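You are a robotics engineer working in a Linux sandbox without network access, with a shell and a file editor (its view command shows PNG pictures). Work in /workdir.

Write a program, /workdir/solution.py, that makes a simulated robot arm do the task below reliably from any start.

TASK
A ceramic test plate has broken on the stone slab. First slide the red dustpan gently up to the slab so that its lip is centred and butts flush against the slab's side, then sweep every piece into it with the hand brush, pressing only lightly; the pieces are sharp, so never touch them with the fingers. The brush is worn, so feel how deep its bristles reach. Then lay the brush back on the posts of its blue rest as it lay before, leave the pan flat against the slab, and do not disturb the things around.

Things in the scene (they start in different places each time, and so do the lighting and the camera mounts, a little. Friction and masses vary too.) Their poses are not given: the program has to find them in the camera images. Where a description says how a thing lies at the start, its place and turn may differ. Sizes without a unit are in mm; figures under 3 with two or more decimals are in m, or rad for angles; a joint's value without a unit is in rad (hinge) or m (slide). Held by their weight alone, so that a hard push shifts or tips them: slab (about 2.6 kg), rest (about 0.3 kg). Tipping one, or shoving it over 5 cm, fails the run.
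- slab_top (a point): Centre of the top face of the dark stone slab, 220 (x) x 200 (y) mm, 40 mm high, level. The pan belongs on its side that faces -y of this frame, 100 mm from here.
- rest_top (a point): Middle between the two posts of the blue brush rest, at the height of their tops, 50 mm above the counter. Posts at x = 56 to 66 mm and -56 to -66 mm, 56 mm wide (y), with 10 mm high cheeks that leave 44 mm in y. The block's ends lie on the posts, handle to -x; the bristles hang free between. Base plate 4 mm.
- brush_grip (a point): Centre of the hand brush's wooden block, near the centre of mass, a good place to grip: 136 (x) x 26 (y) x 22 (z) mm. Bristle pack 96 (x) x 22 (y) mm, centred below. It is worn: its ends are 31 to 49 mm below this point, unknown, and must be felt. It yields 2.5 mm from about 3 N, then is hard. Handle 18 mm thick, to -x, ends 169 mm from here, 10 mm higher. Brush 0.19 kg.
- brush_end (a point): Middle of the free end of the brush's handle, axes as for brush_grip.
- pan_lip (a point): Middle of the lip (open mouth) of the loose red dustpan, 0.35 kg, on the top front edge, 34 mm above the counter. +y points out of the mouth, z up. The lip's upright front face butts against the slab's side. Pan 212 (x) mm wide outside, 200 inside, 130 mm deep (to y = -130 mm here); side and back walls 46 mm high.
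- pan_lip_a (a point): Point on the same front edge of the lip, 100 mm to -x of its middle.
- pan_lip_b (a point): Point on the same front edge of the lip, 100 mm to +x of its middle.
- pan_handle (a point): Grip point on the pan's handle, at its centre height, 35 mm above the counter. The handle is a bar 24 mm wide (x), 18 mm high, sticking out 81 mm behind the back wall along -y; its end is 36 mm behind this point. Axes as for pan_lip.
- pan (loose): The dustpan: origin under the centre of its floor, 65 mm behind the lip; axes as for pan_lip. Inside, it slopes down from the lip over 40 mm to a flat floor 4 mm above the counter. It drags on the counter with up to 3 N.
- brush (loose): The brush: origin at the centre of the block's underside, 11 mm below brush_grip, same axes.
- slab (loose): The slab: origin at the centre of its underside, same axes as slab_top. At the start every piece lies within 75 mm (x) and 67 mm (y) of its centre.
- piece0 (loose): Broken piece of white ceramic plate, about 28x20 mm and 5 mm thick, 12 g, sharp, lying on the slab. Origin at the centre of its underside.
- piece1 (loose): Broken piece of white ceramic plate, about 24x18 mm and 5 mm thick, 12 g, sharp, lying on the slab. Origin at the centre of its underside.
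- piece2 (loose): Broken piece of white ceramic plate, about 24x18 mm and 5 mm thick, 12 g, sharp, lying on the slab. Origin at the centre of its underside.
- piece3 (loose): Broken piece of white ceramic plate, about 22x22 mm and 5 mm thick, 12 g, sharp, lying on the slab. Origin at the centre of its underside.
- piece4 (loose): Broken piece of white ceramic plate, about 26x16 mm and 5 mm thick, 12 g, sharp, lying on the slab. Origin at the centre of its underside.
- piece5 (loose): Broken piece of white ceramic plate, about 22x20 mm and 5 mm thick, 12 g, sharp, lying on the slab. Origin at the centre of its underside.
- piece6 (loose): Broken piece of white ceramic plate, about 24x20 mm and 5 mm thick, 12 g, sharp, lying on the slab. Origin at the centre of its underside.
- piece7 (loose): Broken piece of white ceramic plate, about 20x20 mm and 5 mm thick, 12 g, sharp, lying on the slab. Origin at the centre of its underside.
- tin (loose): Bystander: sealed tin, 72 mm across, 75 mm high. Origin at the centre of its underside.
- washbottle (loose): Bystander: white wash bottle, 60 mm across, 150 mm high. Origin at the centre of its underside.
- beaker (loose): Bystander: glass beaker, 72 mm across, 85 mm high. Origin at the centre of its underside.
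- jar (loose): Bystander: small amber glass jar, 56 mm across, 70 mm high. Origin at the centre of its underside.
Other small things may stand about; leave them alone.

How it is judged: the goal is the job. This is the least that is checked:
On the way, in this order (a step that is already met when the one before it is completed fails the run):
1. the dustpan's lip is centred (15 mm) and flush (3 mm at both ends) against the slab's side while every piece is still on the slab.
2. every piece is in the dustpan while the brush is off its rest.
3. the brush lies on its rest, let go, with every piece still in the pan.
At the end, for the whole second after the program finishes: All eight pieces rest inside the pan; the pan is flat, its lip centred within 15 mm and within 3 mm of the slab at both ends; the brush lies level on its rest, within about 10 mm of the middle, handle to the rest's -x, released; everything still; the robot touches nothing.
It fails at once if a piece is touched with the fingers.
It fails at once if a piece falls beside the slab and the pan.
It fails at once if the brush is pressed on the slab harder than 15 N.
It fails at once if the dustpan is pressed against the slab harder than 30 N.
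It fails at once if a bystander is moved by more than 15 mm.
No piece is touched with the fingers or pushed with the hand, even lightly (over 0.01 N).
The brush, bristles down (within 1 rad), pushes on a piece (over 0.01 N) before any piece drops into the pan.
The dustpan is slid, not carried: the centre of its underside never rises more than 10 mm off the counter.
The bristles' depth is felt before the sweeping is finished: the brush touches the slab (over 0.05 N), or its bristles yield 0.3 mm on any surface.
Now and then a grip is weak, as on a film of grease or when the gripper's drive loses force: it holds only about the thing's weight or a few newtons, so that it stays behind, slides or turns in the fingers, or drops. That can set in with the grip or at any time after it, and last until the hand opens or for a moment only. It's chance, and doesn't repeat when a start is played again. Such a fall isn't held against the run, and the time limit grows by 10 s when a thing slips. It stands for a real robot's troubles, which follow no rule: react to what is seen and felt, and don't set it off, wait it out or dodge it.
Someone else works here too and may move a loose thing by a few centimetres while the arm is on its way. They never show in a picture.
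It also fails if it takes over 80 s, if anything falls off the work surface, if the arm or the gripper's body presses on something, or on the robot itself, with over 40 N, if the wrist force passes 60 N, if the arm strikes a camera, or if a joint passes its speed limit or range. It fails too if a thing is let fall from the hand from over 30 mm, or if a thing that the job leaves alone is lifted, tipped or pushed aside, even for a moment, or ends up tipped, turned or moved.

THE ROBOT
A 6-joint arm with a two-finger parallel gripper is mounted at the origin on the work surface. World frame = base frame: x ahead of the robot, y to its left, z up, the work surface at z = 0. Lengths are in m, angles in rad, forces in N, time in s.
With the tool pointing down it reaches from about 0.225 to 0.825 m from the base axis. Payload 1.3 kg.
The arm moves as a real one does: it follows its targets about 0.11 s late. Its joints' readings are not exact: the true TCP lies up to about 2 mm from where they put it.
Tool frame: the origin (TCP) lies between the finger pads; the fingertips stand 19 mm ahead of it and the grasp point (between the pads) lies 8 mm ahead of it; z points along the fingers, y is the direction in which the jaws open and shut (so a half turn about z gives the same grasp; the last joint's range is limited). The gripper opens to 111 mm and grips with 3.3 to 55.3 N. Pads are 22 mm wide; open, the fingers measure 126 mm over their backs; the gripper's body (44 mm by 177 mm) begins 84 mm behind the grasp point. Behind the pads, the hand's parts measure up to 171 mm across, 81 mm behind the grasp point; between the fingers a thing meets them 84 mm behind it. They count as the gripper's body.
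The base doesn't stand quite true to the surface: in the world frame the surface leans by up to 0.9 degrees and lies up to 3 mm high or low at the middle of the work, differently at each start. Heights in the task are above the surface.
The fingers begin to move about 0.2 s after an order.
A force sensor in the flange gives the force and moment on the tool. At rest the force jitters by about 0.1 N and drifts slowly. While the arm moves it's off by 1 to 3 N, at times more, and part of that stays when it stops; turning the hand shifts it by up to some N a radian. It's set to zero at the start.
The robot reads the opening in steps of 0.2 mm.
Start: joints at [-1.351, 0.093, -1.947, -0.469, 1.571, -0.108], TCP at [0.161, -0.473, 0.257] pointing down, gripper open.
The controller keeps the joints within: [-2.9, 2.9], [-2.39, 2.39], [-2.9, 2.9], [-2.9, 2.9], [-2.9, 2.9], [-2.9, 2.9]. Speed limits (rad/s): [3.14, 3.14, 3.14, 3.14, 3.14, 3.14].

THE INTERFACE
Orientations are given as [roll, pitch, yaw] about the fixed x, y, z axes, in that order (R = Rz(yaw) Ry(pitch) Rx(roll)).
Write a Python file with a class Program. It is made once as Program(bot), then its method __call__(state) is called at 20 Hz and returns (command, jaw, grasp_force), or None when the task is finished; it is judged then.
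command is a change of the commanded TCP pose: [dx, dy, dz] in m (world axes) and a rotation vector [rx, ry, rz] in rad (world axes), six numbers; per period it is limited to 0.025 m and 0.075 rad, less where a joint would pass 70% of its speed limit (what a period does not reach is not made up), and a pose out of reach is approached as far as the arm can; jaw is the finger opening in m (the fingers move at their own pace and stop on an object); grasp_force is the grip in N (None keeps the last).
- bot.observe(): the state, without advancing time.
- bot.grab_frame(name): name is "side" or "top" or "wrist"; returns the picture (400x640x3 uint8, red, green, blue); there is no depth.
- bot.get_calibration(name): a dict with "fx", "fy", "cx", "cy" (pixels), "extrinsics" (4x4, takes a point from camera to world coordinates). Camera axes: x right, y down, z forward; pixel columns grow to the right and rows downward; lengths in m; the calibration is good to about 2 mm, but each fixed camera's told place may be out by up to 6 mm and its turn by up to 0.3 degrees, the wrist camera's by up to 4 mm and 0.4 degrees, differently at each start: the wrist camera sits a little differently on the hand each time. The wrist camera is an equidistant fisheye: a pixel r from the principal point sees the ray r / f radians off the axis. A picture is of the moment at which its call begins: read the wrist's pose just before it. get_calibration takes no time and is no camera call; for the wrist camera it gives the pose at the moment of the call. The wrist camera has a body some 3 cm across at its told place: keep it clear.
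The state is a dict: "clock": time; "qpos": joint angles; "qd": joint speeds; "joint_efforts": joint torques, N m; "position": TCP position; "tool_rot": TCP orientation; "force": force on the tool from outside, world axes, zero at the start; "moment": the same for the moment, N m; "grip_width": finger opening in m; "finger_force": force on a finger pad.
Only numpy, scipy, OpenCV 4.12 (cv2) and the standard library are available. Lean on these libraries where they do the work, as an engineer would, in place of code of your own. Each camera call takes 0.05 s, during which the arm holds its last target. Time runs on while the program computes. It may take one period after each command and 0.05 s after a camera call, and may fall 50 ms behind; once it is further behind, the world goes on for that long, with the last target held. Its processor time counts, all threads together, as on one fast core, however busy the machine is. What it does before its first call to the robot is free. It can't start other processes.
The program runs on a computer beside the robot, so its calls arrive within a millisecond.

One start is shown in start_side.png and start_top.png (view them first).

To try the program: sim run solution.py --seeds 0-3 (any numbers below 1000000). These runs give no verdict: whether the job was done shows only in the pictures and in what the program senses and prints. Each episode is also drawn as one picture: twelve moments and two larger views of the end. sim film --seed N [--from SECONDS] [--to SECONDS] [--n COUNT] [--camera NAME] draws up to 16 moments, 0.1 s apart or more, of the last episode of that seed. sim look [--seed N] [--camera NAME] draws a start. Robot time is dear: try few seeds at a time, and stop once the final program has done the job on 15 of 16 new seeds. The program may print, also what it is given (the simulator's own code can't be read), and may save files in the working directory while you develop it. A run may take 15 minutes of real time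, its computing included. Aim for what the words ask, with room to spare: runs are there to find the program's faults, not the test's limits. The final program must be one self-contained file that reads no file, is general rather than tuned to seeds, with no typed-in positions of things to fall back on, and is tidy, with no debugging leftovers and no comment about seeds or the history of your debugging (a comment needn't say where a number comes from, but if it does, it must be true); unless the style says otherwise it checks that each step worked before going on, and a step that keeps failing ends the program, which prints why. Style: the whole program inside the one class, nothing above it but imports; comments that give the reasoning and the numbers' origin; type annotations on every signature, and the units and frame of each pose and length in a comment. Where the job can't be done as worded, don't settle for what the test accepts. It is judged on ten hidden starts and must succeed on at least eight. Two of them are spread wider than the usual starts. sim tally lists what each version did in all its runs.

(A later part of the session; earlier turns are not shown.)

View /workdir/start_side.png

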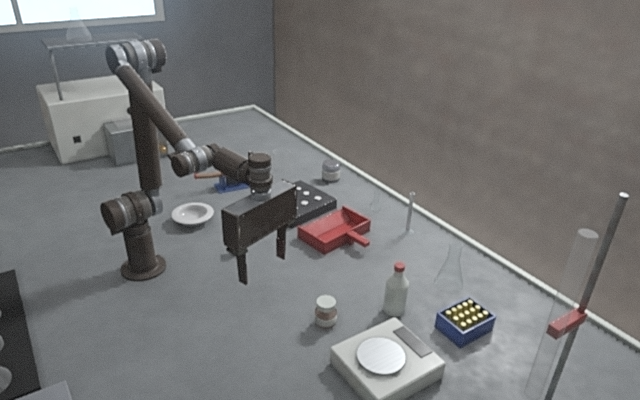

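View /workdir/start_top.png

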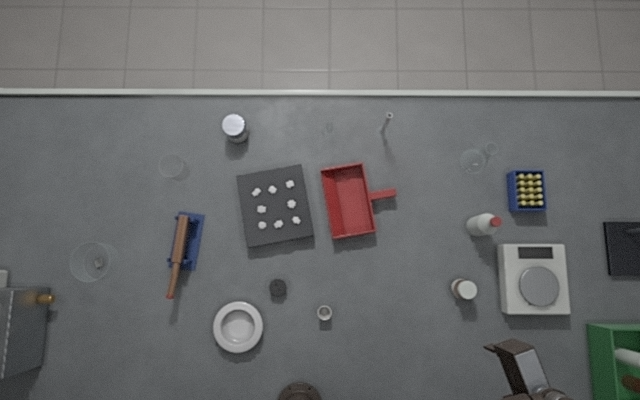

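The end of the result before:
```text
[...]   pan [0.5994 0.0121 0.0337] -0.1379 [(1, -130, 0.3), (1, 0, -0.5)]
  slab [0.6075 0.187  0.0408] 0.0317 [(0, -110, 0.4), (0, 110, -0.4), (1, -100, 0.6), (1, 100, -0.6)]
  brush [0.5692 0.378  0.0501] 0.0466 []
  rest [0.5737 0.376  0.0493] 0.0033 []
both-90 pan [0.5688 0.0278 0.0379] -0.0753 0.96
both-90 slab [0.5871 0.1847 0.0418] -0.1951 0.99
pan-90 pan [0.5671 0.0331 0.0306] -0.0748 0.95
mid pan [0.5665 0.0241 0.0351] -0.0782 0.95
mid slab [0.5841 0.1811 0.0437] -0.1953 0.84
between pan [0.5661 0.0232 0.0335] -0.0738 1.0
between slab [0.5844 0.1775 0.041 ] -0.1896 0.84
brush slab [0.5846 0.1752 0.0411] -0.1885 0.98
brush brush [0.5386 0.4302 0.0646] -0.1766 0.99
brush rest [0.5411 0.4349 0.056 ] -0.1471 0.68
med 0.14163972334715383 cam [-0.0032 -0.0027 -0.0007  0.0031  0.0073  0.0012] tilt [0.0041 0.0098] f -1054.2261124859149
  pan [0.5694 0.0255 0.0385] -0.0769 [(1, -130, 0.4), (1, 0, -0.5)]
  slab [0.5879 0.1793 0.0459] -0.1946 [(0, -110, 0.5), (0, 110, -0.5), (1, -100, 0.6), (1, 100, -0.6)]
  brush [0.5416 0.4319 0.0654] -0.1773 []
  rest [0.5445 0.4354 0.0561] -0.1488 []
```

```bash
cd /workdir; cat > solution.py <<'E'
from collections.abc import Callable, Generator
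from typing import Any

import cv2
import numpy as np
from scipy.optimize import least_squares
from scipy.spatial.transform import Rotation


class Program:
    """Docks the dustpan at the slab, sweeps the pieces into it and lays the brush back.

    Poses are 4x4 matrices, in the world frame unless said otherwise. Lengths are in m, angles in
    rad, forces in N. A thing's frame has the task's axes, with its origin at slab_top, pan_lip,
    brush_grip or rest_top. The steps are generators that yield one command per period.
    """

    PERIOD = .05  # s
    # Shapes as boxes (x0, x1, y0, y1, z0, z1), m, in each thing's frame, from the task's sizes.
    # Measured in wrist pictures: the slab's 1 mm bevel, the brush's neck, the rest's base plate.
    SHAPES = {
        "slab": [(-.109, .109, -.099, .099, -.040, 0)],
        "pan": [(-.106, .106, -.130, 0, -.034, 0), (-.106, -.100, -.130, 0, -.034, .012),
                (.100, .106, -.130, 0, -.034, .012), (-.106, .106, -.130, -.124, -.034, .012),
                (-.012, .012, -.211, -.130, -.008, .010)],
        "brush": [(-.068, .068, -.0125, .0125, -.011, .011), (-.100, -.068, -.008, .008, .002, .008),
                  (-.163, -.100, -.0085, .0085, .006, .014)],
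        "rest": [(-.080, .080, -.040, .040, -.050, -.046), (.056, .066, -.028, .028, -.046, .010),
                 (-.066, -.056, -.028, .028, -.046, .010)],
    }
    # Height of each origin above the counter, m (the brush's while it lies on its rest).
    HEIGHT = {"slab": .040, "pan": .034, "brush": .061, "rest": .050}
    # The map of the pieces has 1 mm cells over the slab's top: their x and y, m, slab frame.
    MAP_X, MAP_Y = np.meshgrid(np.arange(-106, 107) / 1000, np.arange(-96, 97) / 1000)

    def __init__(self, bot: Any) -> None:
        self.bot = bot
        self.state: dict = {}
        self.target = np.eye(4)  # commanded TCP pose
        self.jaw, self.squeeze = .110, 20.  # commanded opening, m, and grip, N
        self.things: dict[str, np.ndarray] = {}  # latest pose of each thing
        self.held: np.ndarray | None = None  # the brush's pose in the tool frame while it's gripped
        self.depth: float | None = None  # felt height of brush_grip over the bristles' ends, m
        # Until a picture shows otherwise, pieces may be anywhere the task allows.
        self.pieces = (np.abs(self.MAP_X) < .075) & (np.abs(self.MAP_Y) < .067)
        self.steps = self.job()

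    def __call__(self, state: dict) -> tuple | None:
        self.state = state
        try:
            return next(self.steps, None)
        except RuntimeError as trouble:
            self.say(f"giving up: {trouble}")
            return None

    def say(self, text: str) -> None:
        print(f"{self.state['clock']:5.1f} s  {text}")

    # ------------------------------------------------------------------ geometry

    @staticmethod
    def pose(x: float = 0., y: float = 0., z: float = 0., yaw: float = 0.,
             pitch: float = 0., roll: float = 0.) -> np.ndarray:
        """Pose from a position (m) and angles (rad) in its parent frame."""
        out = np.eye(4)
        out[:3, :3] = Rotation.from_euler("xyz", [roll, pitch, yaw]).as_matrix()
        out[:3, 3] = x, y, z
        return out

    @staticmethod
    def apply(pose: np.ndarray, points: Any) -> np.ndarray:
        """Points (m) given in the pose's own frame, expressed in its parent frame."""
        return np.asarray(points) @ pose[:3, :3].T + pose[:3, 3]

    @staticmethod
    def yaw_of(pose: np.ndarray) -> float:
        """Heading (rad) of the pose's x axis in its parent frame."""
        return float(np.arctan2(pose[1, 0], pose[0, 0]))

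    @staticmethod
    def turn_between(start: np.ndarray, end: np.ndarray) -> np.ndarray:
        """Rotation vector (rad, parent axes) that takes one pose's orientation to the other's."""
        return Rotation.from_matrix(end[:3, :3] @ start[:3, :3].T).as_rotvec()

    def level(self, frame: np.ndarray, x: float = 0., y: float = 0., z: float = 0.) -> np.ndarray:
        """Untilted pose with the frame's heading, at the point (m) given in that frame."""
        return self.pose(*self.apply(frame, (x, y, z)), self.yaw_of(frame))

    def hand_at(self, frame: np.ndarray, x: float, y: float, z: float, yaw: float = 0.) -> np.ndarray:
        """TCP pose, fingers down, at a point (m) and heading (rad) given in the frame."""
        return self.level(frame, x, y, z) @ self.pose(yaw=yaw, roll=np.pi)

    def tool(self) -> np.ndarray:
        """The measured TCP pose."""
        return self.pose(*self.state["position"], *self.state["tool_rot"][::-1])

    @staticmethod
    def crosses(eye: np.ndarray, points: np.ndarray, box: tuple, reach: float) -> np.ndarray:
        """Whether the sight lines from eye through points (m, the box's frame) enter the box
        before `reach` times the way to the point."""
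        near, far = np.zeros(points.shape[:-1]), np.full(points.shape[:-1], reach)
        for axis in range(3):
            ray = points[..., axis] - eye[axis] + 1e-12
            a, b = (box[2 * axis] - eye[axis]) / ray, (box[2 * axis + 1] - eye[axis]) / ray
            near, far = np.maximum(near, np.minimum(a, b)), np.minimum(far, np.maximum(a, b))
        return near < far

    # ------------------------------------------------------------------ seeing

    def look(self, camera: str = "wrist") -> dict:
        """A picture with its camera's pose and lens, and the boxes that block its view."""
        self.state = self.bot.observe()
        lens = self.bot.get_calibration(camera)
        view = {"image": self.bot.grab_frame(camera), "camera": np.array(lens["extrinsics"]),
                "f": np.array([lens["fx"], lens["fy"]]), "c": np.array([lens["cx"], lens["cy"]]),
                "fisheye": camera == "wrist", "tool": self.tool(), "blockers": {}}
        if view["fisheye"]:
            # The gripper's body and its tapering fingers, m, tool frame, with 2 to 3 mm to spare.
            inner = self.state["grip_width"] / 2 - .002
            hand = [(-.025, .025, -.095, .095, -.140, -.076)]
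            for thick, end in ((.013, .021), (.021, -.020), (.047, -.064)):
                hand += [(-.014, .014, inner, inner + thick, -.080, end),
                         (-.014, .014, -inner - thick, -inner, -.080, end)]
            view["blockers"]["hand"] = view["tool"], hand
            if self.held is not None:
                self.block_with_brush(view, view["tool"] @ self.held)
        return view

    @staticmethod
    def block_with_brush(view: dict, brush: np.ndarray) -> None:
        """Note that the brush, at this pose, hides what is behind it (m, brush frame, padded)."""
        view["blockers"]["brush"] = brush, [(-.171, .071, -.016, .016, -.011, .020),
                                            (-.050, .050, -.013, .013, -.028, 0)]

    @staticmethod
    def project(view: dict, points: np.ndarray) -> np.ndarray:
        """Pixels (column, row) of world points (m)."""
        local = (points - view["camera"][:3, 3]) @ view["camera"][:3, :3]
        if view["fisheye"]:
            radial = np.hypot(local[..., 0], local[..., 1]) + 1e-12
            scale = np.arctan2(radial, local[..., 2]) / radial
        else:
            scale = 1 / local[..., 2]
        return local[..., :2] * scale[..., None] * view["f"] + view["c"]

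    def visible(self, view: dict, name: str, points: np.ndarray) -> np.ndarray:
        """Which world points (m) of the named thing are in the picture and behind nothing else."""
        pixels = self.project(view, points)
        seen = np.all((pixels > 3) & (pixels < np.array(view["image"].shape[1::-1]) - 4), axis=-1)
        for blocker, (frame, boxes) in view["blockers"].items():
            back = np.linalg.inv(frame)
            eye, local = self.apply(back, view["camera"][:3, 3]), self.apply(back, points)
            for box in boxes if blocker != name else []:
                seen &= ~self.crosses(eye, local, box, 1.)
        return seen

    @staticmethod
    def sample(image: np.ndarray, pixels: np.ndarray) -> np.ndarray:
        """The image's values at a 2-D array of pixel positions."""
        return cv2.remap(image, pixels.astype(np.float32), None, cv2.INTER_LINEAR,
                         borderMode=cv2.BORDER_REPLICATE)

    @staticmethod
    def likeness(view: dict, name: str) -> np.ndarray:
        """A picture that steps by about 1 at the named thing's edges. Log colour ratios, less
        their median (the grey counter), don't depend on the lighting. The grey slab is known by
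        the sharpness of its edges instead: its shadow is as dark as itself, but soft."""
        if name not in view:
            r, g, b = cv2.split(cv2.log(view["image"].astype(np.float32) + 15))
            red, yellow = (cv2.GaussianBlur(c - np.median(c[:300:8, ::8]), (0, 0), .7)
                           for c in (r - g, g - b))
            if name == "slab":
                grey = r + g + b
                view[name] = 3 * (cv2.GaussianBlur(grey, (0, 0), .5) - cv2.GaussianBlur(grey, (0, 0), 1.5))
            elif name == "pan":
                view[name] = np.clip((red - 2 * np.maximum(yellow, 0)) / .45, 0, 1)
            elif name == "brush":
                view[name] = np.clip(np.minimum(red / .2, yellow / .13), 0, 1)
            else:
                view[name] = np.clip(np.minimum(-red / .12, -yellow / .2), 0, 1)
        return view[name]

    def outline(self, view: dict, name: str, pose: np.ndarray) -> tuple[np.ndarray, np.ndarray]:
        """Points on the silhouette of the thing at this pose (for the slab, on all of its top's
        rim too), and for each a point just outside it. All in m, in the thing's frame."""
        eye = self.apply(np.linalg.inv(pose), view["camera"][:3, 3])
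        points, outer = [], []
        for box in self.SHAPES[name]:
            limits = np.reshape(box, (3, 2))
            facing = np.c_[eye < limits[:, 0], eye > limits[:, 1]]
            for along, a, b in ((0, 1, 2), (1, 0, 2), (2, 0, 1)):
                # Only the brush's short ends tell where it is lengthwise, so they get more points.
                spacing = .0007 if name == "brush" and along == 1 else .003
                steps = np.arange(limits[along, 0] + .003, limits[along, 1] - .002, spacing)
                for i, j in ((0, 0), (0, 1), (1, 0), (1, 1)):
                    if facing[a, i] != facing[b, j] or (name == "slab" and b == 2 and j == 1):
                        edge, away = np.zeros((len(steps), 3)), np.zeros(3)
                        edge[:, along], edge[:, a], edge[:, b] = steps, limits[a, i], limits[b, j]
                        away[a], away[b] = 2 * i - 1, 2 * j - 1
                        points.append(edge)
                        outer.append(edge + .0005 * away)
        points, outer = np.vstack(points), np.vstack(outer)
        keep = np.ones(len(points), bool)
        for box in self.SHAPES[name] if name != "slab" else []:
            keep &= ~self.crosses(eye, outer, box, np.inf)
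        return points[keep], outer[keep]

    def search(self, view: dict, name: str, around: np.ndarray, span: float, turn: float) -> np.ndarray:
        """Rough pose: the best match of the thing's outline within +-span (m, world x and y) and
        +-turn (rad) of the pose `around`, in the picture laid flat at that height."""
        cell, eye, centre = .003, view["camera"][:3, 3], around[:3, 3]
        plans = []
        for change in np.linspace(-turn, turn, 2 * int(turn / .05) + 1):
            pose = self.pose(*centre, change) @ self.pose(*-centre) @ around
            rays = self.apply(pose, self.outline(view, name, pose)[0]) - eye
            flat = eye + rays * (centre[2] - eye[2]) / rays[:, 2:] - centre
            plans.append((pose, np.rint(flat[:, :2] / cell).astype(int)))
        cells, slack = np.vstack([plan for _, plan in plans]), int(span / cell)
        low, high = cells.min(axis=0), cells.max(axis=0)
        xs, ys = (centre[i] + cell * np.arange(low[i] - slack, high[i] + slack + 1) for i in (0, 1))
        grid = np.dstack([*np.meshgrid(xs, ys), np.full((len(ys), len(xs)), centre[2])])
        picture = self.likeness(view, name)
        steep = cv2.magnitude(cv2.Sobel(picture, -1, 1, 0), cv2.Sobel(picture, -1, 0, 1)) / 4
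        steep = cv2.GaussianBlur(np.clip(steep - .15, 0, .4), (0, 0), 1.)
        steep = self.sample(steep, self.project(view, grid)) * self.visible(view, name, grid)
        steep = cv2.GaussianBlur(steep, (0, 0), .7)
        best, found = -np.inf, around
        for pose, plan in plans:
            score = sum(steep[j:j + 2 * slack + 1, i:i + 2 * slack + 1] for i, j in plan - low)
            _, top, _, place = cv2.minMaxLoc(score)
            if top > best:
                best, found = top, self.pose(*(cell * (np.array(place) - slack))) @ pose
        return found

    def find_edges(self, view: dict, name: str, pose: np.ndarray, reach: int) -> tuple:
        """For each visible outline point (m, the thing's frame): the outward normal and the
        nearest edge within `reach` (both in pixels), and whether that edge is a clear one."""
        points, outer = self.outline(view, name, pose)
        seen = self.visible(view, name, self.apply(pose, points))
        points, outer = points[seen], outer[seen]
        if len(points) < 25:  # too little in view to fix a pose
            return points, points, points, np.zeros(len(points), bool)
        along = points + (np.abs(outer - points) < 1e-9) * .0005
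        pixels, ahead, outside = (self.project(view, self.apply(pose, p)) for p in (points, along, outer))
        normals = (ahead - pixels)[:, ::-1] * (1, -1)
        normals /= np.linalg.norm(normals, axis=1, keepdims=True) + 1e-12
        normals *= np.where(np.sum((outside - pixels) * normals, axis=1) < 0, -1, 1)[:, None]
        offsets = np.arange(-reach - 3, reach + 3.1, .5)
        across = pixels[:, None] + offsets[:, None] * normals[:, None]
        profile = self.sample(self.likeness(view, name), across)
        drop, offsets = profile[:, :-4] - profile[:, 4:], offsets[2:-2]
        # The clipped likeness finds an edge, but only the plain colours place it without bias.
        colour = self.sample(view["image"], across).astype(float)
        if name == "slab":
            drop, contrast = np.abs(drop), np.sum((colour[:, 1:-3] - colour[:, 3:-1]) ** 2, axis=2)
        else:
            tint = colour @ {"pan": (1, -.5, -.5), "brush": (1, 0, -1), "rest": (-1, 0, 1)}[name]
            contrast = np.maximum(tint[:, :-4] - tint[:, 4:], 0)
        peak = 4 + np.argmax((drop * (1 - .5 * (offsets / reach) ** 2))[:, 4:-4], axis=1)
        window = peak[:, None] + np.arange(-4, 5)
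        weight = np.take_along_axis(contrast, window, axis=1) ** 2 + 1e-9
        edges = pixels + normals * np.average(offsets[window], axis=1, weights=weight)[:, None]
        return points, normals, edges, drop[np.arange(len(peak)), peak] > .22

    def fit(self, view: dict, name: str, start: np.ndarray, freedom: tuple) -> tuple[np.ndarray, float]:
        """Refine a pose until the outline lies on the picture's edges. `freedom` is how far x, y,
        z (m), yaw, pitch and roll (rad) may plausibly be off, in the thing's frame; 0 fixes one.
        Also returns the share of the visible outline that then lies on an edge."""
        scale = np.diag(freedom)[np.array(freedom) > 0]
        change, share = np.zeros(len(scale)), 0.
        for reach in (9, 5, 3):
            points, normals, edges, clear = self.find_edges(view, name, start @ self.pose(*change @ scale), reach)
            if not clear.any():
                return start, 0.

            def misfit(values: np.ndarray) -> np.ndarray:
                off = self.project(view, self.apply(start @ self.pose(*values @ scale), points)) - edges
                return np.r_[np.sum(off * normals, axis=1)[clear], values]

            result = least_squares(misfit, change, loss="soft_l1", f_scale=reach / 8, max_nfev=6)
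            change, share = result.x, np.sum(np.abs(result.fun[:clear.sum()]) < 1.5) / len(points)
        return start @ self.pose(*change @ scale), float(share)

    def locate(self, view: dict, name: str, lift: float = 0., lean: float = 0.) -> bool:
        """Update a thing's pose from a wrist picture, if it's found. Its height may change by
        about `lift` (m) and its tilt by `lean` (rad). Someone may have moved it, so unless it
        fits well where it was, the 7 cm around are searched."""
        freedom = (.01, .01, lift, .1, lean, lean)
        pose, share = self.fit(view, name, self.things[name], freedom)
        if share < .85:
            other = self.fit(view, name, self.search(view, name, self.things[name], .07, .35), freedom)
            pose, share = max((pose, share), other, key=lambda found: found[1])
        if share > .55:
            self.things[name] = pose
        return share > .55

    def require(self, view: dict, name: str, lift: float = 0., lean: float = 0.) -> None:
        """Like locate, but takes up to two more pictures and then gives up."""
        if not (self.locate(view, name, lift, lean)
                or any(self.locate(self.look(), name, lift, lean) for _ in range(2))):
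            raise RuntimeError(f"the {name} can't be made out in the wrist picture")

    def survey(self) -> None:
        """Rough poses of everything from the top camera, while the arm is still out of its way."""
        view = self.look("top")
        for name in ("pan", "slab", "brush"):
            # Anywhere in the arm's reach ahead, then once more with the perspective of that place.
            pose = self.search(view, name, self.pose(.5, 0., self.HEIGHT[name]), .55, .7)
            pose = self.search(view, name, pose, .03, .1)
            self.things[name], share = self.fit(view, name, pose, (.01, .01, 0, .1, 0, 0))
            if share < .4:
                raise RuntimeError(f"the {name} isn't to be seen from above")
        self.things["rest"] = self.things["brush"] @ self.pose(z=-.011)

    def map_pieces(self, view: dict) -> None:
        """Renew the map of the pieces wherever this picture shows the slab's top."""
        grid = self.apply(self.things["slab"], np.dstack([self.MAP_X, self.MAP_Y, 0 * self.MAP_X + .003]))
        seen = self.visible(view, "slab", grid)
        flat = self.sample(view["image"].min(axis=2), self.project(view, grid))
        # White is what stands out from the stone around it; glare is wider than the 41 mm window.
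        flat[~seen] = 0
        ground = cv2.morphologyEx(np.where(seen, flat, 255).astype(np.uint8), cv2.MORPH_OPEN, np.ones((41, 41)))
        ground = ground.astype(float)
        white = seen & (flat > ground + np.maximum(.38 * (240 - ground), 20))
        pieces = np.where(seen, white, self.pieces).astype(np.uint8)
        self.pieces = cv2.morphologyEx(pieces, cv2.MORPH_OPEN, np.ones((6, 6))) > 0

    def pan_offset(self, view: dict) -> tuple[float, float]:
        """Find slab and pan in one picture, so that the camera's own errors cancel. Returns how
        far the lip is off centre and the wider of the gaps at its ends (m, slab frame)."""
        self.require(view, "slab", .005, .01)
        slab = self.things["slab"]
        pan = np.linalg.inv(slab) @ self.things["pan"]
        self.things["pan"] = slab @ self.pose(*pan[:2, 3], -.006, self.yaw_of(pan))  # on the same counter
        self.require(view, "pan")
        ends = self.apply(np.linalg.inv(slab) @ self.things["pan"], [(-.1, 0, 0), (.1, 0, 0)])
        return float(ends[:, 0].mean()), float(-.1 - ends[:, 1].min())

    # ------------------------------------------------------------------ moving

    def step(self, pose: np.ndarray) -> Generator:
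        """One period with this TCP pose as the target."""
        command = np.r_[pose[:3, 3] - self.target[:3, 3], self.turn_between(self.target, pose)]
        self.target = pose
        yield command, self.jaw, self.squeeze

    def wait(self, seconds: float) -> Generator:
        """Hold the target; returns the mean force (N, world) of the last three periods."""
        forces = []
        for _ in range(round(seconds / self.PERIOD)):
            yield from self.step(self.target)
            forces.append(self.state["force"])
        return np.mean(forces[-3:], axis=0)

    def glide(self, goal: np.ndarray, speed: float = .4, limit: float = np.inf) -> Generator:
        """Move the TCP in a straight line, at up to `speed` (m/s), 1.3 rad/s and 1.5 m/s^2. Stops
        and returns False if the force changes by more than `limit` (N)."""
        start, calm = self.target, self.state["force"]
        shift, turn = goal[:3, 3] - start[:3, 3], self.turn_between(start, goal)
        length = np.linalg.norm(shift)
        # The smoothstep's peak speed is 1.5 length / time and its peak acceleration 6 length / time^2.
        seconds = max(1.5 * length / speed, 1.5 * np.linalg.norm(turn) / 1.3, np.sqrt(6 * length / 1.5))
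        for u in np.linspace(0, 1, int(seconds / self.PERIOD) + 2)[1:]:
            u = u * u * (3 - 2 * u)
            pose = self.pose(*(start[:3, 3] + u * shift))
            pose[:3, :3] = Rotation.from_rotvec(u * turn).as_matrix() @ start[:3, :3]
            yield from self.step(pose)
            if np.linalg.norm(self.state["force"] - calm) > limit:
                yield from self.step(self.pose(*np.clip(self.state["position"] - pose[:3, 3], -.014, .014)) @ pose)
                return False
        return True

    def reach(self, goal: np.ndarray, speed: float = .4, limit: float = np.inf) -> Generator:
        """Glide, then let the lagging arm arrive and come to rest."""
        arrived = yield from self.glide(goal, speed, limit)
        yield from self.wait(.3)
        return arrived

    def feel(self, direction: np.ndarray, distance: float, speed: float, threshold: float) -> Generator:
        """Creep along a world direction until the force against it has risen by `threshold` (N).
        Returns the TCP position (m, world) at that moment, or None if nothing is met within
        `distance` (m). The sensor's zero wanders, so the rise is counted from the way so far."""
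        against = [-self.state["force"] @ direction] * 3
        for _ in range(int(distance / speed / self.PERIOD)):
            yield from self.step(self.pose(*(direction * speed * self.PERIOD)) @ self.target)
            against.append(-self.state["force"] @ direction)
            rise = np.array(against[-2:]) - np.median(against[:-2])
            if rise.min() > threshold or rise[-1] > 2 * threshold:
                touch = self.state["position"]
                # Take back the 0.11 s by which the target has run ahead of the arm.
                yield from self.step(self.pose(*(-direction * speed * .11)) @ self.target)
                return touch
        return None

    def set_jaw(self, opening: float, squeeze: float) -> Generator:
        """Open or close the fingers (m, N) and wait until they have stopped."""
        self.jaw, self.squeeze = opening, squeeze
        yield from self.wait(.25)
        for _ in range(30):
            before = self.state["grip_width"]
            yield from self.wait(.05)
            if abs(self.state["grip_width"] - before) < .0005:
                break

    def rise(self, height: float) -> Generator:
        """Move straight up to at least this TCP height (m, world)."""
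        if self.target[2, 3] < height:
            yield from self.glide(self.pose(z=height - self.target[2, 3]) @ self.target)

    def close_in(self, name: str, grasp: Callable[[], np.ndarray]) -> Generator:
        """Lower the open hand to the TCP pose grasp() and look once more, since the thing may
        have been moved meanwhile. Returns whether it is between the fingers as planned."""
        goal = grasp()
        if not (yield from self.reach(goal, .2, 8.)) or not self.locate(self.look(), name):
            return False
        off = np.linalg.inv(goal) @ grasp()
        return np.hypot(*off[:2, 3]) < .006 and abs(self.yaw_of(off)) < .06

    # ------------------------------------------------------------------ the dustpan

    def pan_grasp(self) -> np.ndarray:
        """TCP pose with the grasp point (8 mm ahead) on pan_handle, 175 mm behind the lip."""
        return self.hand_at(self.things["pan"], 0, -.175, .009, -np.pi / 2)

    def slide_pan(self) -> Generator:
        """One try at gripping the pan and sliding it against the slab."""
        self.jaw = .110
        yield from self.reach(self.hand_at(self.things["pan"], 0, .01, .20, -np.pi / 2), .45)
        # The arm starts a few mm from its target; from here on the two are known to agree.
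        self.target = self.tool()
        self.pan_offset(self.look())
        self.jaw = .080
        for _ in range(3):
            yield from self.reach(self.pose(z=.075) @ self.pan_grasp())
            self.require(self.look(), "pan")
            yield from self.glide(self.pose(z=.060) @ self.pan_grasp())
            if (yield from self.close_in("pan", self.pan_grasp)):
                break
            self.say("the pan isn't where it was; aiming again")
            yield from self.rise(.11)
        else:
            return
        # 15 N carries the 3 N of drag, yet lets the pan square itself against the slab.
        yield from self.set_jaw(0., 15.)
        if abs(self.state["grip_width"] - .024) < .004:
            slab = self.things["slab"]
            # To 8 mm short of the slab. If the grip slipped on the way, go the rest again.
            for _ in range(3):
                self.locate(self.look(), "pan")
                pan, goal = self.level(self.things["pan"]), self.level(slab, 0, -.108, -.006)
                off = np.linalg.inv(goal) @ pan
                if np.hypot(*off[:2, 3]) < .002 and abs(self.yaw_of(off)) < .01:
                    break
                if not (yield from self.reach(goal @ np.linalg.inv(pan) @ self.target, .08, 10.)):
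                    break
            if (yield from self.feel(slab[:3, 1], .020, .008, 3.5)) is None:
                self.say("the pan didn't meet the slab")
            yield from self.wait(.2)
        yield from self.set_jaw(.070, 15.)

    def check_pan(self) -> Generator:
        """Look from right above the seam, with pan and slab in view; returns whether it's docked."""
        yield from self.rise(.10)
        self.jaw = .110
        yield from self.reach(self.hand_at(self.things["slab"], -.05, -.09, .19))
        view = self.look()
        off, gap = self.pan_offset(view)
        self.map_pieces(view)
        self.say(f"lip {off * 1000:+.1f} mm off centre, gap {gap * 1000:.1f} mm")
        return abs(off) < .008 and gap < .002

    def dock_pan(self) -> Generator:
        """Slide the pan against the slab until a look confirms it."""
        for _ in range(4):
            yield from self.slide_pan()
            self.things["pan"] = self.things["slab"] @ self.pose(y=-.1, z=-.006)
            if (yield from self.check_pan()):
                return
        raise RuntimeError("the pan won't sit flush and centred against the slab")

    # ------------------------------------------------------------------ the brush

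    def brush_grasp(self) -> np.ndarray:
        """TCP pose with the grasp point 3 mm above brush_grip: the fingertips then stay 23 mm
        or more above the bristles' ends, well clear of the 5 mm pieces."""
        return self.hand_at(self.things["brush"], 0, 0, .011)

    def hand_for(self, brush: np.ndarray) -> np.ndarray:
        """TCP pose that puts the held brush at this pose."""
        return brush @ np.linalg.inv(self.held)

    def find_rest(self, view: dict, brush: np.ndarray) -> None:
        """Update the rest's pose from a picture in which the brush has the given pose."""
        self.block_with_brush(view, brush)
        self.require(view, "rest", .004)

    def take_brush(self) -> Generator:
        """Grip the brush and lift it; checks that it came along."""
        for _ in range(4):
            self.jaw = .075
            yield from self.reach(self.hand_at(self.things["brush"], -.025, 0, .085))
            view = self.look()
            self.require(view, "brush")
            self.things["rest"] = self.things["brush"] @ self.pose(z=-.011)
            self.find_rest(view, self.things["brush"])
            self.things["brush"][2, 3] = self.things["rest"][2, 3] + .011
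            self.require(view, "brush")
            yield from self.glide(self.pose(z=.045) @ self.brush_grasp())
            if (yield from self.close_in("brush", self.brush_grasp)):
                yield from self.set_jaw(0., 45.)
                if abs(self.state["grip_width"] - .026) < .003 and self.locate(self.look(), "brush"):
                    place = (np.linalg.inv(self.tool()) @ self.things["brush"])[:3, 3]
                    self.held = self.pose(*place, roll=np.pi)
                    yield from self.reach(self.pose(z=.045) @ self.target, .15)
                    if self.brush_in_hand(self.look()):
                        return
                    self.held = None
                yield from self.set_jaw(.075, 45.)
            self.say("the brush isn't in the hand; trying again")
            yield from self.rise(.13)
        raise RuntimeError("the brush can't be picked up")

    def brush_in_hand(self, view: dict) -> bool:
        """Whether the brush still sits in the fingers as it was gripped."""
        pose, share = self.fit(view, "brush", view["tool"] @ self.held, (.01, .002, .01, .01, .1, 0))
        slip = np.linalg.inv(view["tool"] @ self.held) @ pose
        self.say(f"slip {slip[:3,3]*1000} {np.degrees(self.turn_between(np.eye(4), slip))} {share:.2f} {self.state['grip_width']:.4f}")
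        return share > .5 and abs(self.state["grip_width"] - .026) < .003

    def plan_stroke(self) -> tuple[float, float]:
        """The next stroke's lane x and starting y for brush_grip (m, slab frame)."""
        _, _, stats, _ = cv2.connectedComponentsWithStats(self.pieces.astype(np.uint8))
        left, right = self.MAP_X[0, stats[1:, 0]], self.MAP_X[0, stats[1:, 0] + stats[1:, 2] - 1]
        back = self.MAP_Y[stats[1:, 1] + stats[1:, 3] - 1, 0]
        # The bristles (48 mm each way) must pass the pan's walls (100 mm) with 5 mm to spare.
        pan = (np.linalg.inv(self.things["slab"]) @ self.things["pan"])[0, 3]
        lanes = pan + np.arange(-.047, .0475, .001)[:, None]
        cover = np.minimum(left - (lanes - .048), lanes + .048 - right)
        clear = np.maximum(left - (lanes + .048), lanes - .048 - right)
        # A piece counts in full when it is 10 mm inside the bristles' ends. One that is only
        # clipped gets nudged sideways, which is the worse the nearer it is to the slab's edge.
        gain = np.clip(.5 + cover / .020, 0, 1) * (cover > -.006)
        risk = ((cover < .002) & (clear < .003)) * (.3 + np.abs(left + right) / .060)
        best = np.argmax((gain - risk).sum(axis=1) - np.abs(lanes[:, 0]))
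        in_lane = clear[best] < .006
        # Come down with the bristles' front (11 mm) 7 mm behind the rearmost piece.
        return float(lanes[best, 0]), float(back[in_lane].max(initial=-.08) + .018)

    def stroke(self, lane: float, start: float) -> Generator:
        """Feel for the slab at (lane, start) (m, slab frame), then sweep from there into the pan."""
        slab = self.things["slab"]
        above = .049 + .005 if self.depth is None else self.depth + .005
        yield from self.glide(self.hand_for(self.level(slab, lane, start, above + .010)), .25)
        yield from self.reach(self.hand_for(self.level(slab, lane, start, above)), .1)
        free = self.state["force"][2]
        touch = yield from self.feel(np.array([0., 0., -1.]), above - .022, .010, 1.8)
        if touch is None:
            return
        self.depth = touch[2] - self.hand_for(self.level(slab, lane, start))[2, 3]
        self.say(f"depth {self.depth*1000:.1f} lane {lane:.3f} {start:.3f}")
        yield from self.wait(.15)
        origin, travel, lift, speed = self.target, 0., 0., 0.
        length = start + .112
        while travel < length:
            speed = min(speed + .01, .06)
            travel += speed * self.PERIOD
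            press = self.state["force"][2] - free
            if travel < length - .020:
                lift += .0001 * np.clip(press - 3., -2, 8)
            lift = np.clip(lift, -.003 - .01 * travel, .003 + .01 * travel + (press > 7))
            yield from self.step(self.pose(*(-slab[:3, 1] * travel + (0, 0, lift))) @ origin)
        yield from self.wait(.15)
        yield from self.reach(self.pose(z=.018) @ self.target)

    def sweep(self) -> Generator:
        """Sweep until no piece is seen on the slab."""
        for _ in range(7):
            above = .049 + .015 if self.depth is None else self.depth + .018
            yield from self.reach(self.hand_for(self.level(self.things["slab"], -.02, .09, above)), .3)
            view = self.look()
            self.brush_in_hand(view)
            off, gap = self.pan_offset(view)
            self.map_pieces(view)
            self.say(f"lip {off * 1000:+.1f} mm off centre, gap {gap * 1000:.1f} mm")
            if not self.pieces.any():
                return
            yield from self.stroke(*self.plan_stroke())
            view = self.look()
            self.brush_in_hand(view)
            self.map_pieces(view)

    def return_brush(self) -> Generator:
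        """Lay the brush on its rest and let go."""
        yield from self.glide(self.hand_for(self.level(self.things["slab"], -.02, .09, .066)))
        yield from self.reach(self.hand_for(self.level(self.things["rest"], 0, 0, .056)), .3)
        view = self.look()
        self.brush_in_hand(view)
        self.require(view, "rest")
        yield from self.reach(self.hand_for(self.level(self.things["rest"], 0, 0, .030)), .2)
        yield from self.reach(self.hand_for(self.level(self.things["rest"], 0, 0, .016)), .1, 6.)
        yield from self.feel(np.array([0., 0., -1.]), .014, .010, 2.)
        self.things["brush"] = self.tool() @ self.held
        yield from self.set_jaw(.070, 20.)
        self.held = None
        yield from self.glide(self.pose(z=.04) @ self.target)
        yield from self.reach(self.hand_at(self.things["brush"], -.025, 0, .085))
        view = self.look()
        self.require(view, "brush")
        self.find_rest(view, self.things["brush"])
        off = np.linalg.inv(self.things["rest"]) @ self.things["brush"]
        self.say(f"brush {off[:3,3]*1000} {self.yaw_of(off)}")

    def job(self) -> Generator:
        """The whole task."""
        self.target = self.tool()
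        self.survey()
        yield from self.dock_pan()
        yield from self.take_brush()
        yield from self.sweep()
        yield from self.return_brush()
        yield from self.check_pan()
E
cat > tail.py <<'E'

import pickle, traceback, time
np.set_printoptions(precision=2,suppress=True)
Base=Program
class Program(Base):
    def __init__(s,bot):
        super().__init__(bot); s.L=[]; s.V=[]; s.F=[]; s.M=[]
    def look(s,camera='wrist'):
        v=super().look(camera); s.V.append((s.state['clock'],{k:v[k] for k in ('image','camera','f','c','fisheye','tool','blockers')},dict(s.things),s.held)); v['id']=len(s.V)-1; return v
    def fit(s,view,name,start,freedom):
        r=super().fit(view,name,start,freedom); s.F.append((view['id'],name,start.copy(),r[0].copy(),r[1],freedom)); return r
    def map_pieces(s,view):
        super().map_pieces(view); s.M.append((view['id'],s.pieces.copy(),s.things['slab']))
    def __call__(s,st):
        try: r=super().__call__(st)
        except Exception: traceback.print_exc(); print(traceback.format_exc()); r=None
        g=s.steps; names=[]
        while g is not None and g.gi_frame is not None: names.append(g.gi_code.co_name); g=g.gi_yieldfrom
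        s.L.append((st,s.target.copy(),s.jaw,'/'.join(names[1:-1])))
        if r is None or (st['clock']>78 and len(s.L)%20==0):
            n='d/r_%d.pkl'%int(abs(s.V[0][1]['camera'][1,3])*1e6); pickle.dump((s.L,s.V,s.F,s.M),open(n,'wb')); print(n)
        return r
E
cat > run.sh <<'E'
cat solution.py tail.py $2 > dev.py; sim run dev.py --seeds $1
E
sh run.sh 0-1
```

```text
seed 0: ran (18.21 s, 1.26 s of it while the program computed)
  peaks (forces smoothed over 0.04 s; joint_speed as a share of its limit): {'wrist_N': 6.2, 'joint_speed': 0.42}
  printed:
     14.4 s  lip +51.5 mm off centre, gap 1.6 mm
     16.8 s  giving up: the pan can't be made out in the wrist picture
    d/r_71013.pkl
seed 1: ran (43.14 s, 1.09 s of it while the program computed)
  peaks (forces smoothed over 0.04 s; joint_speed as a share of its limit): {'wrist_N': 9.22, 'joint_speed': 0.39}
  printed:
     14.1 s  lip -1.5 mm off centre, gap 1.3 mm
     18.4 s  slip [-0.52 -0.41 -5.3 ] [ 0.01 -2.41  0.59] 0.96 0.0259
     19.5 s  slip [-0.09 -0.09 -0.37] [ 0.01 -3.75  0.45] 0.96 0.0259
     19.5 s  lip -2.5 mm off centre, gap 33.6 mm
     21.8 s  depth 42.5 lane -0.023 0.074
     26.0 s  slip [0.14 0.23 3.55] [ 0.01 -2.31  0.7 ] 0.88 0.0259
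     27.4 s  slip [-0.06 -0.01  0.45] [ 0.01 -3.45  0.3 ] 0.96 0.0259
     27.4 s  lip -2.2 mm off centre, gap 34.6 mm
     29.3 s  depth 42.7 lane 0.030 0.073
     33.5 s  slip [-0.26  0.11  2.37] [ 0.01 -3.14  0.37] 0.87 0.0259
     34.9 s  slip [-0.09 -0.03  0.42] [ 0.01 -3.5   0.33] 0.96 0.0259
     34.9 s  lip -2.3 mm off centre, gap 34.6 mm
     36.3 s  slip [-0.52 -0.39 -5.09] [ 0.01 -2.73  0.55] 0.96 0.0259
     40.2 s  brush [ 1.35 -0.64 11.34] -0.0017815123594418555
     41.7 s  lip -1.4 mm off centre, gap 0.8 mm
    d/r_49715.pkl
seed 0 drawn, picture: /workdir/pics/film_10_0.png
seed 1 drawn, picture: /workdir/pics/film_10_1.png
2 run
```

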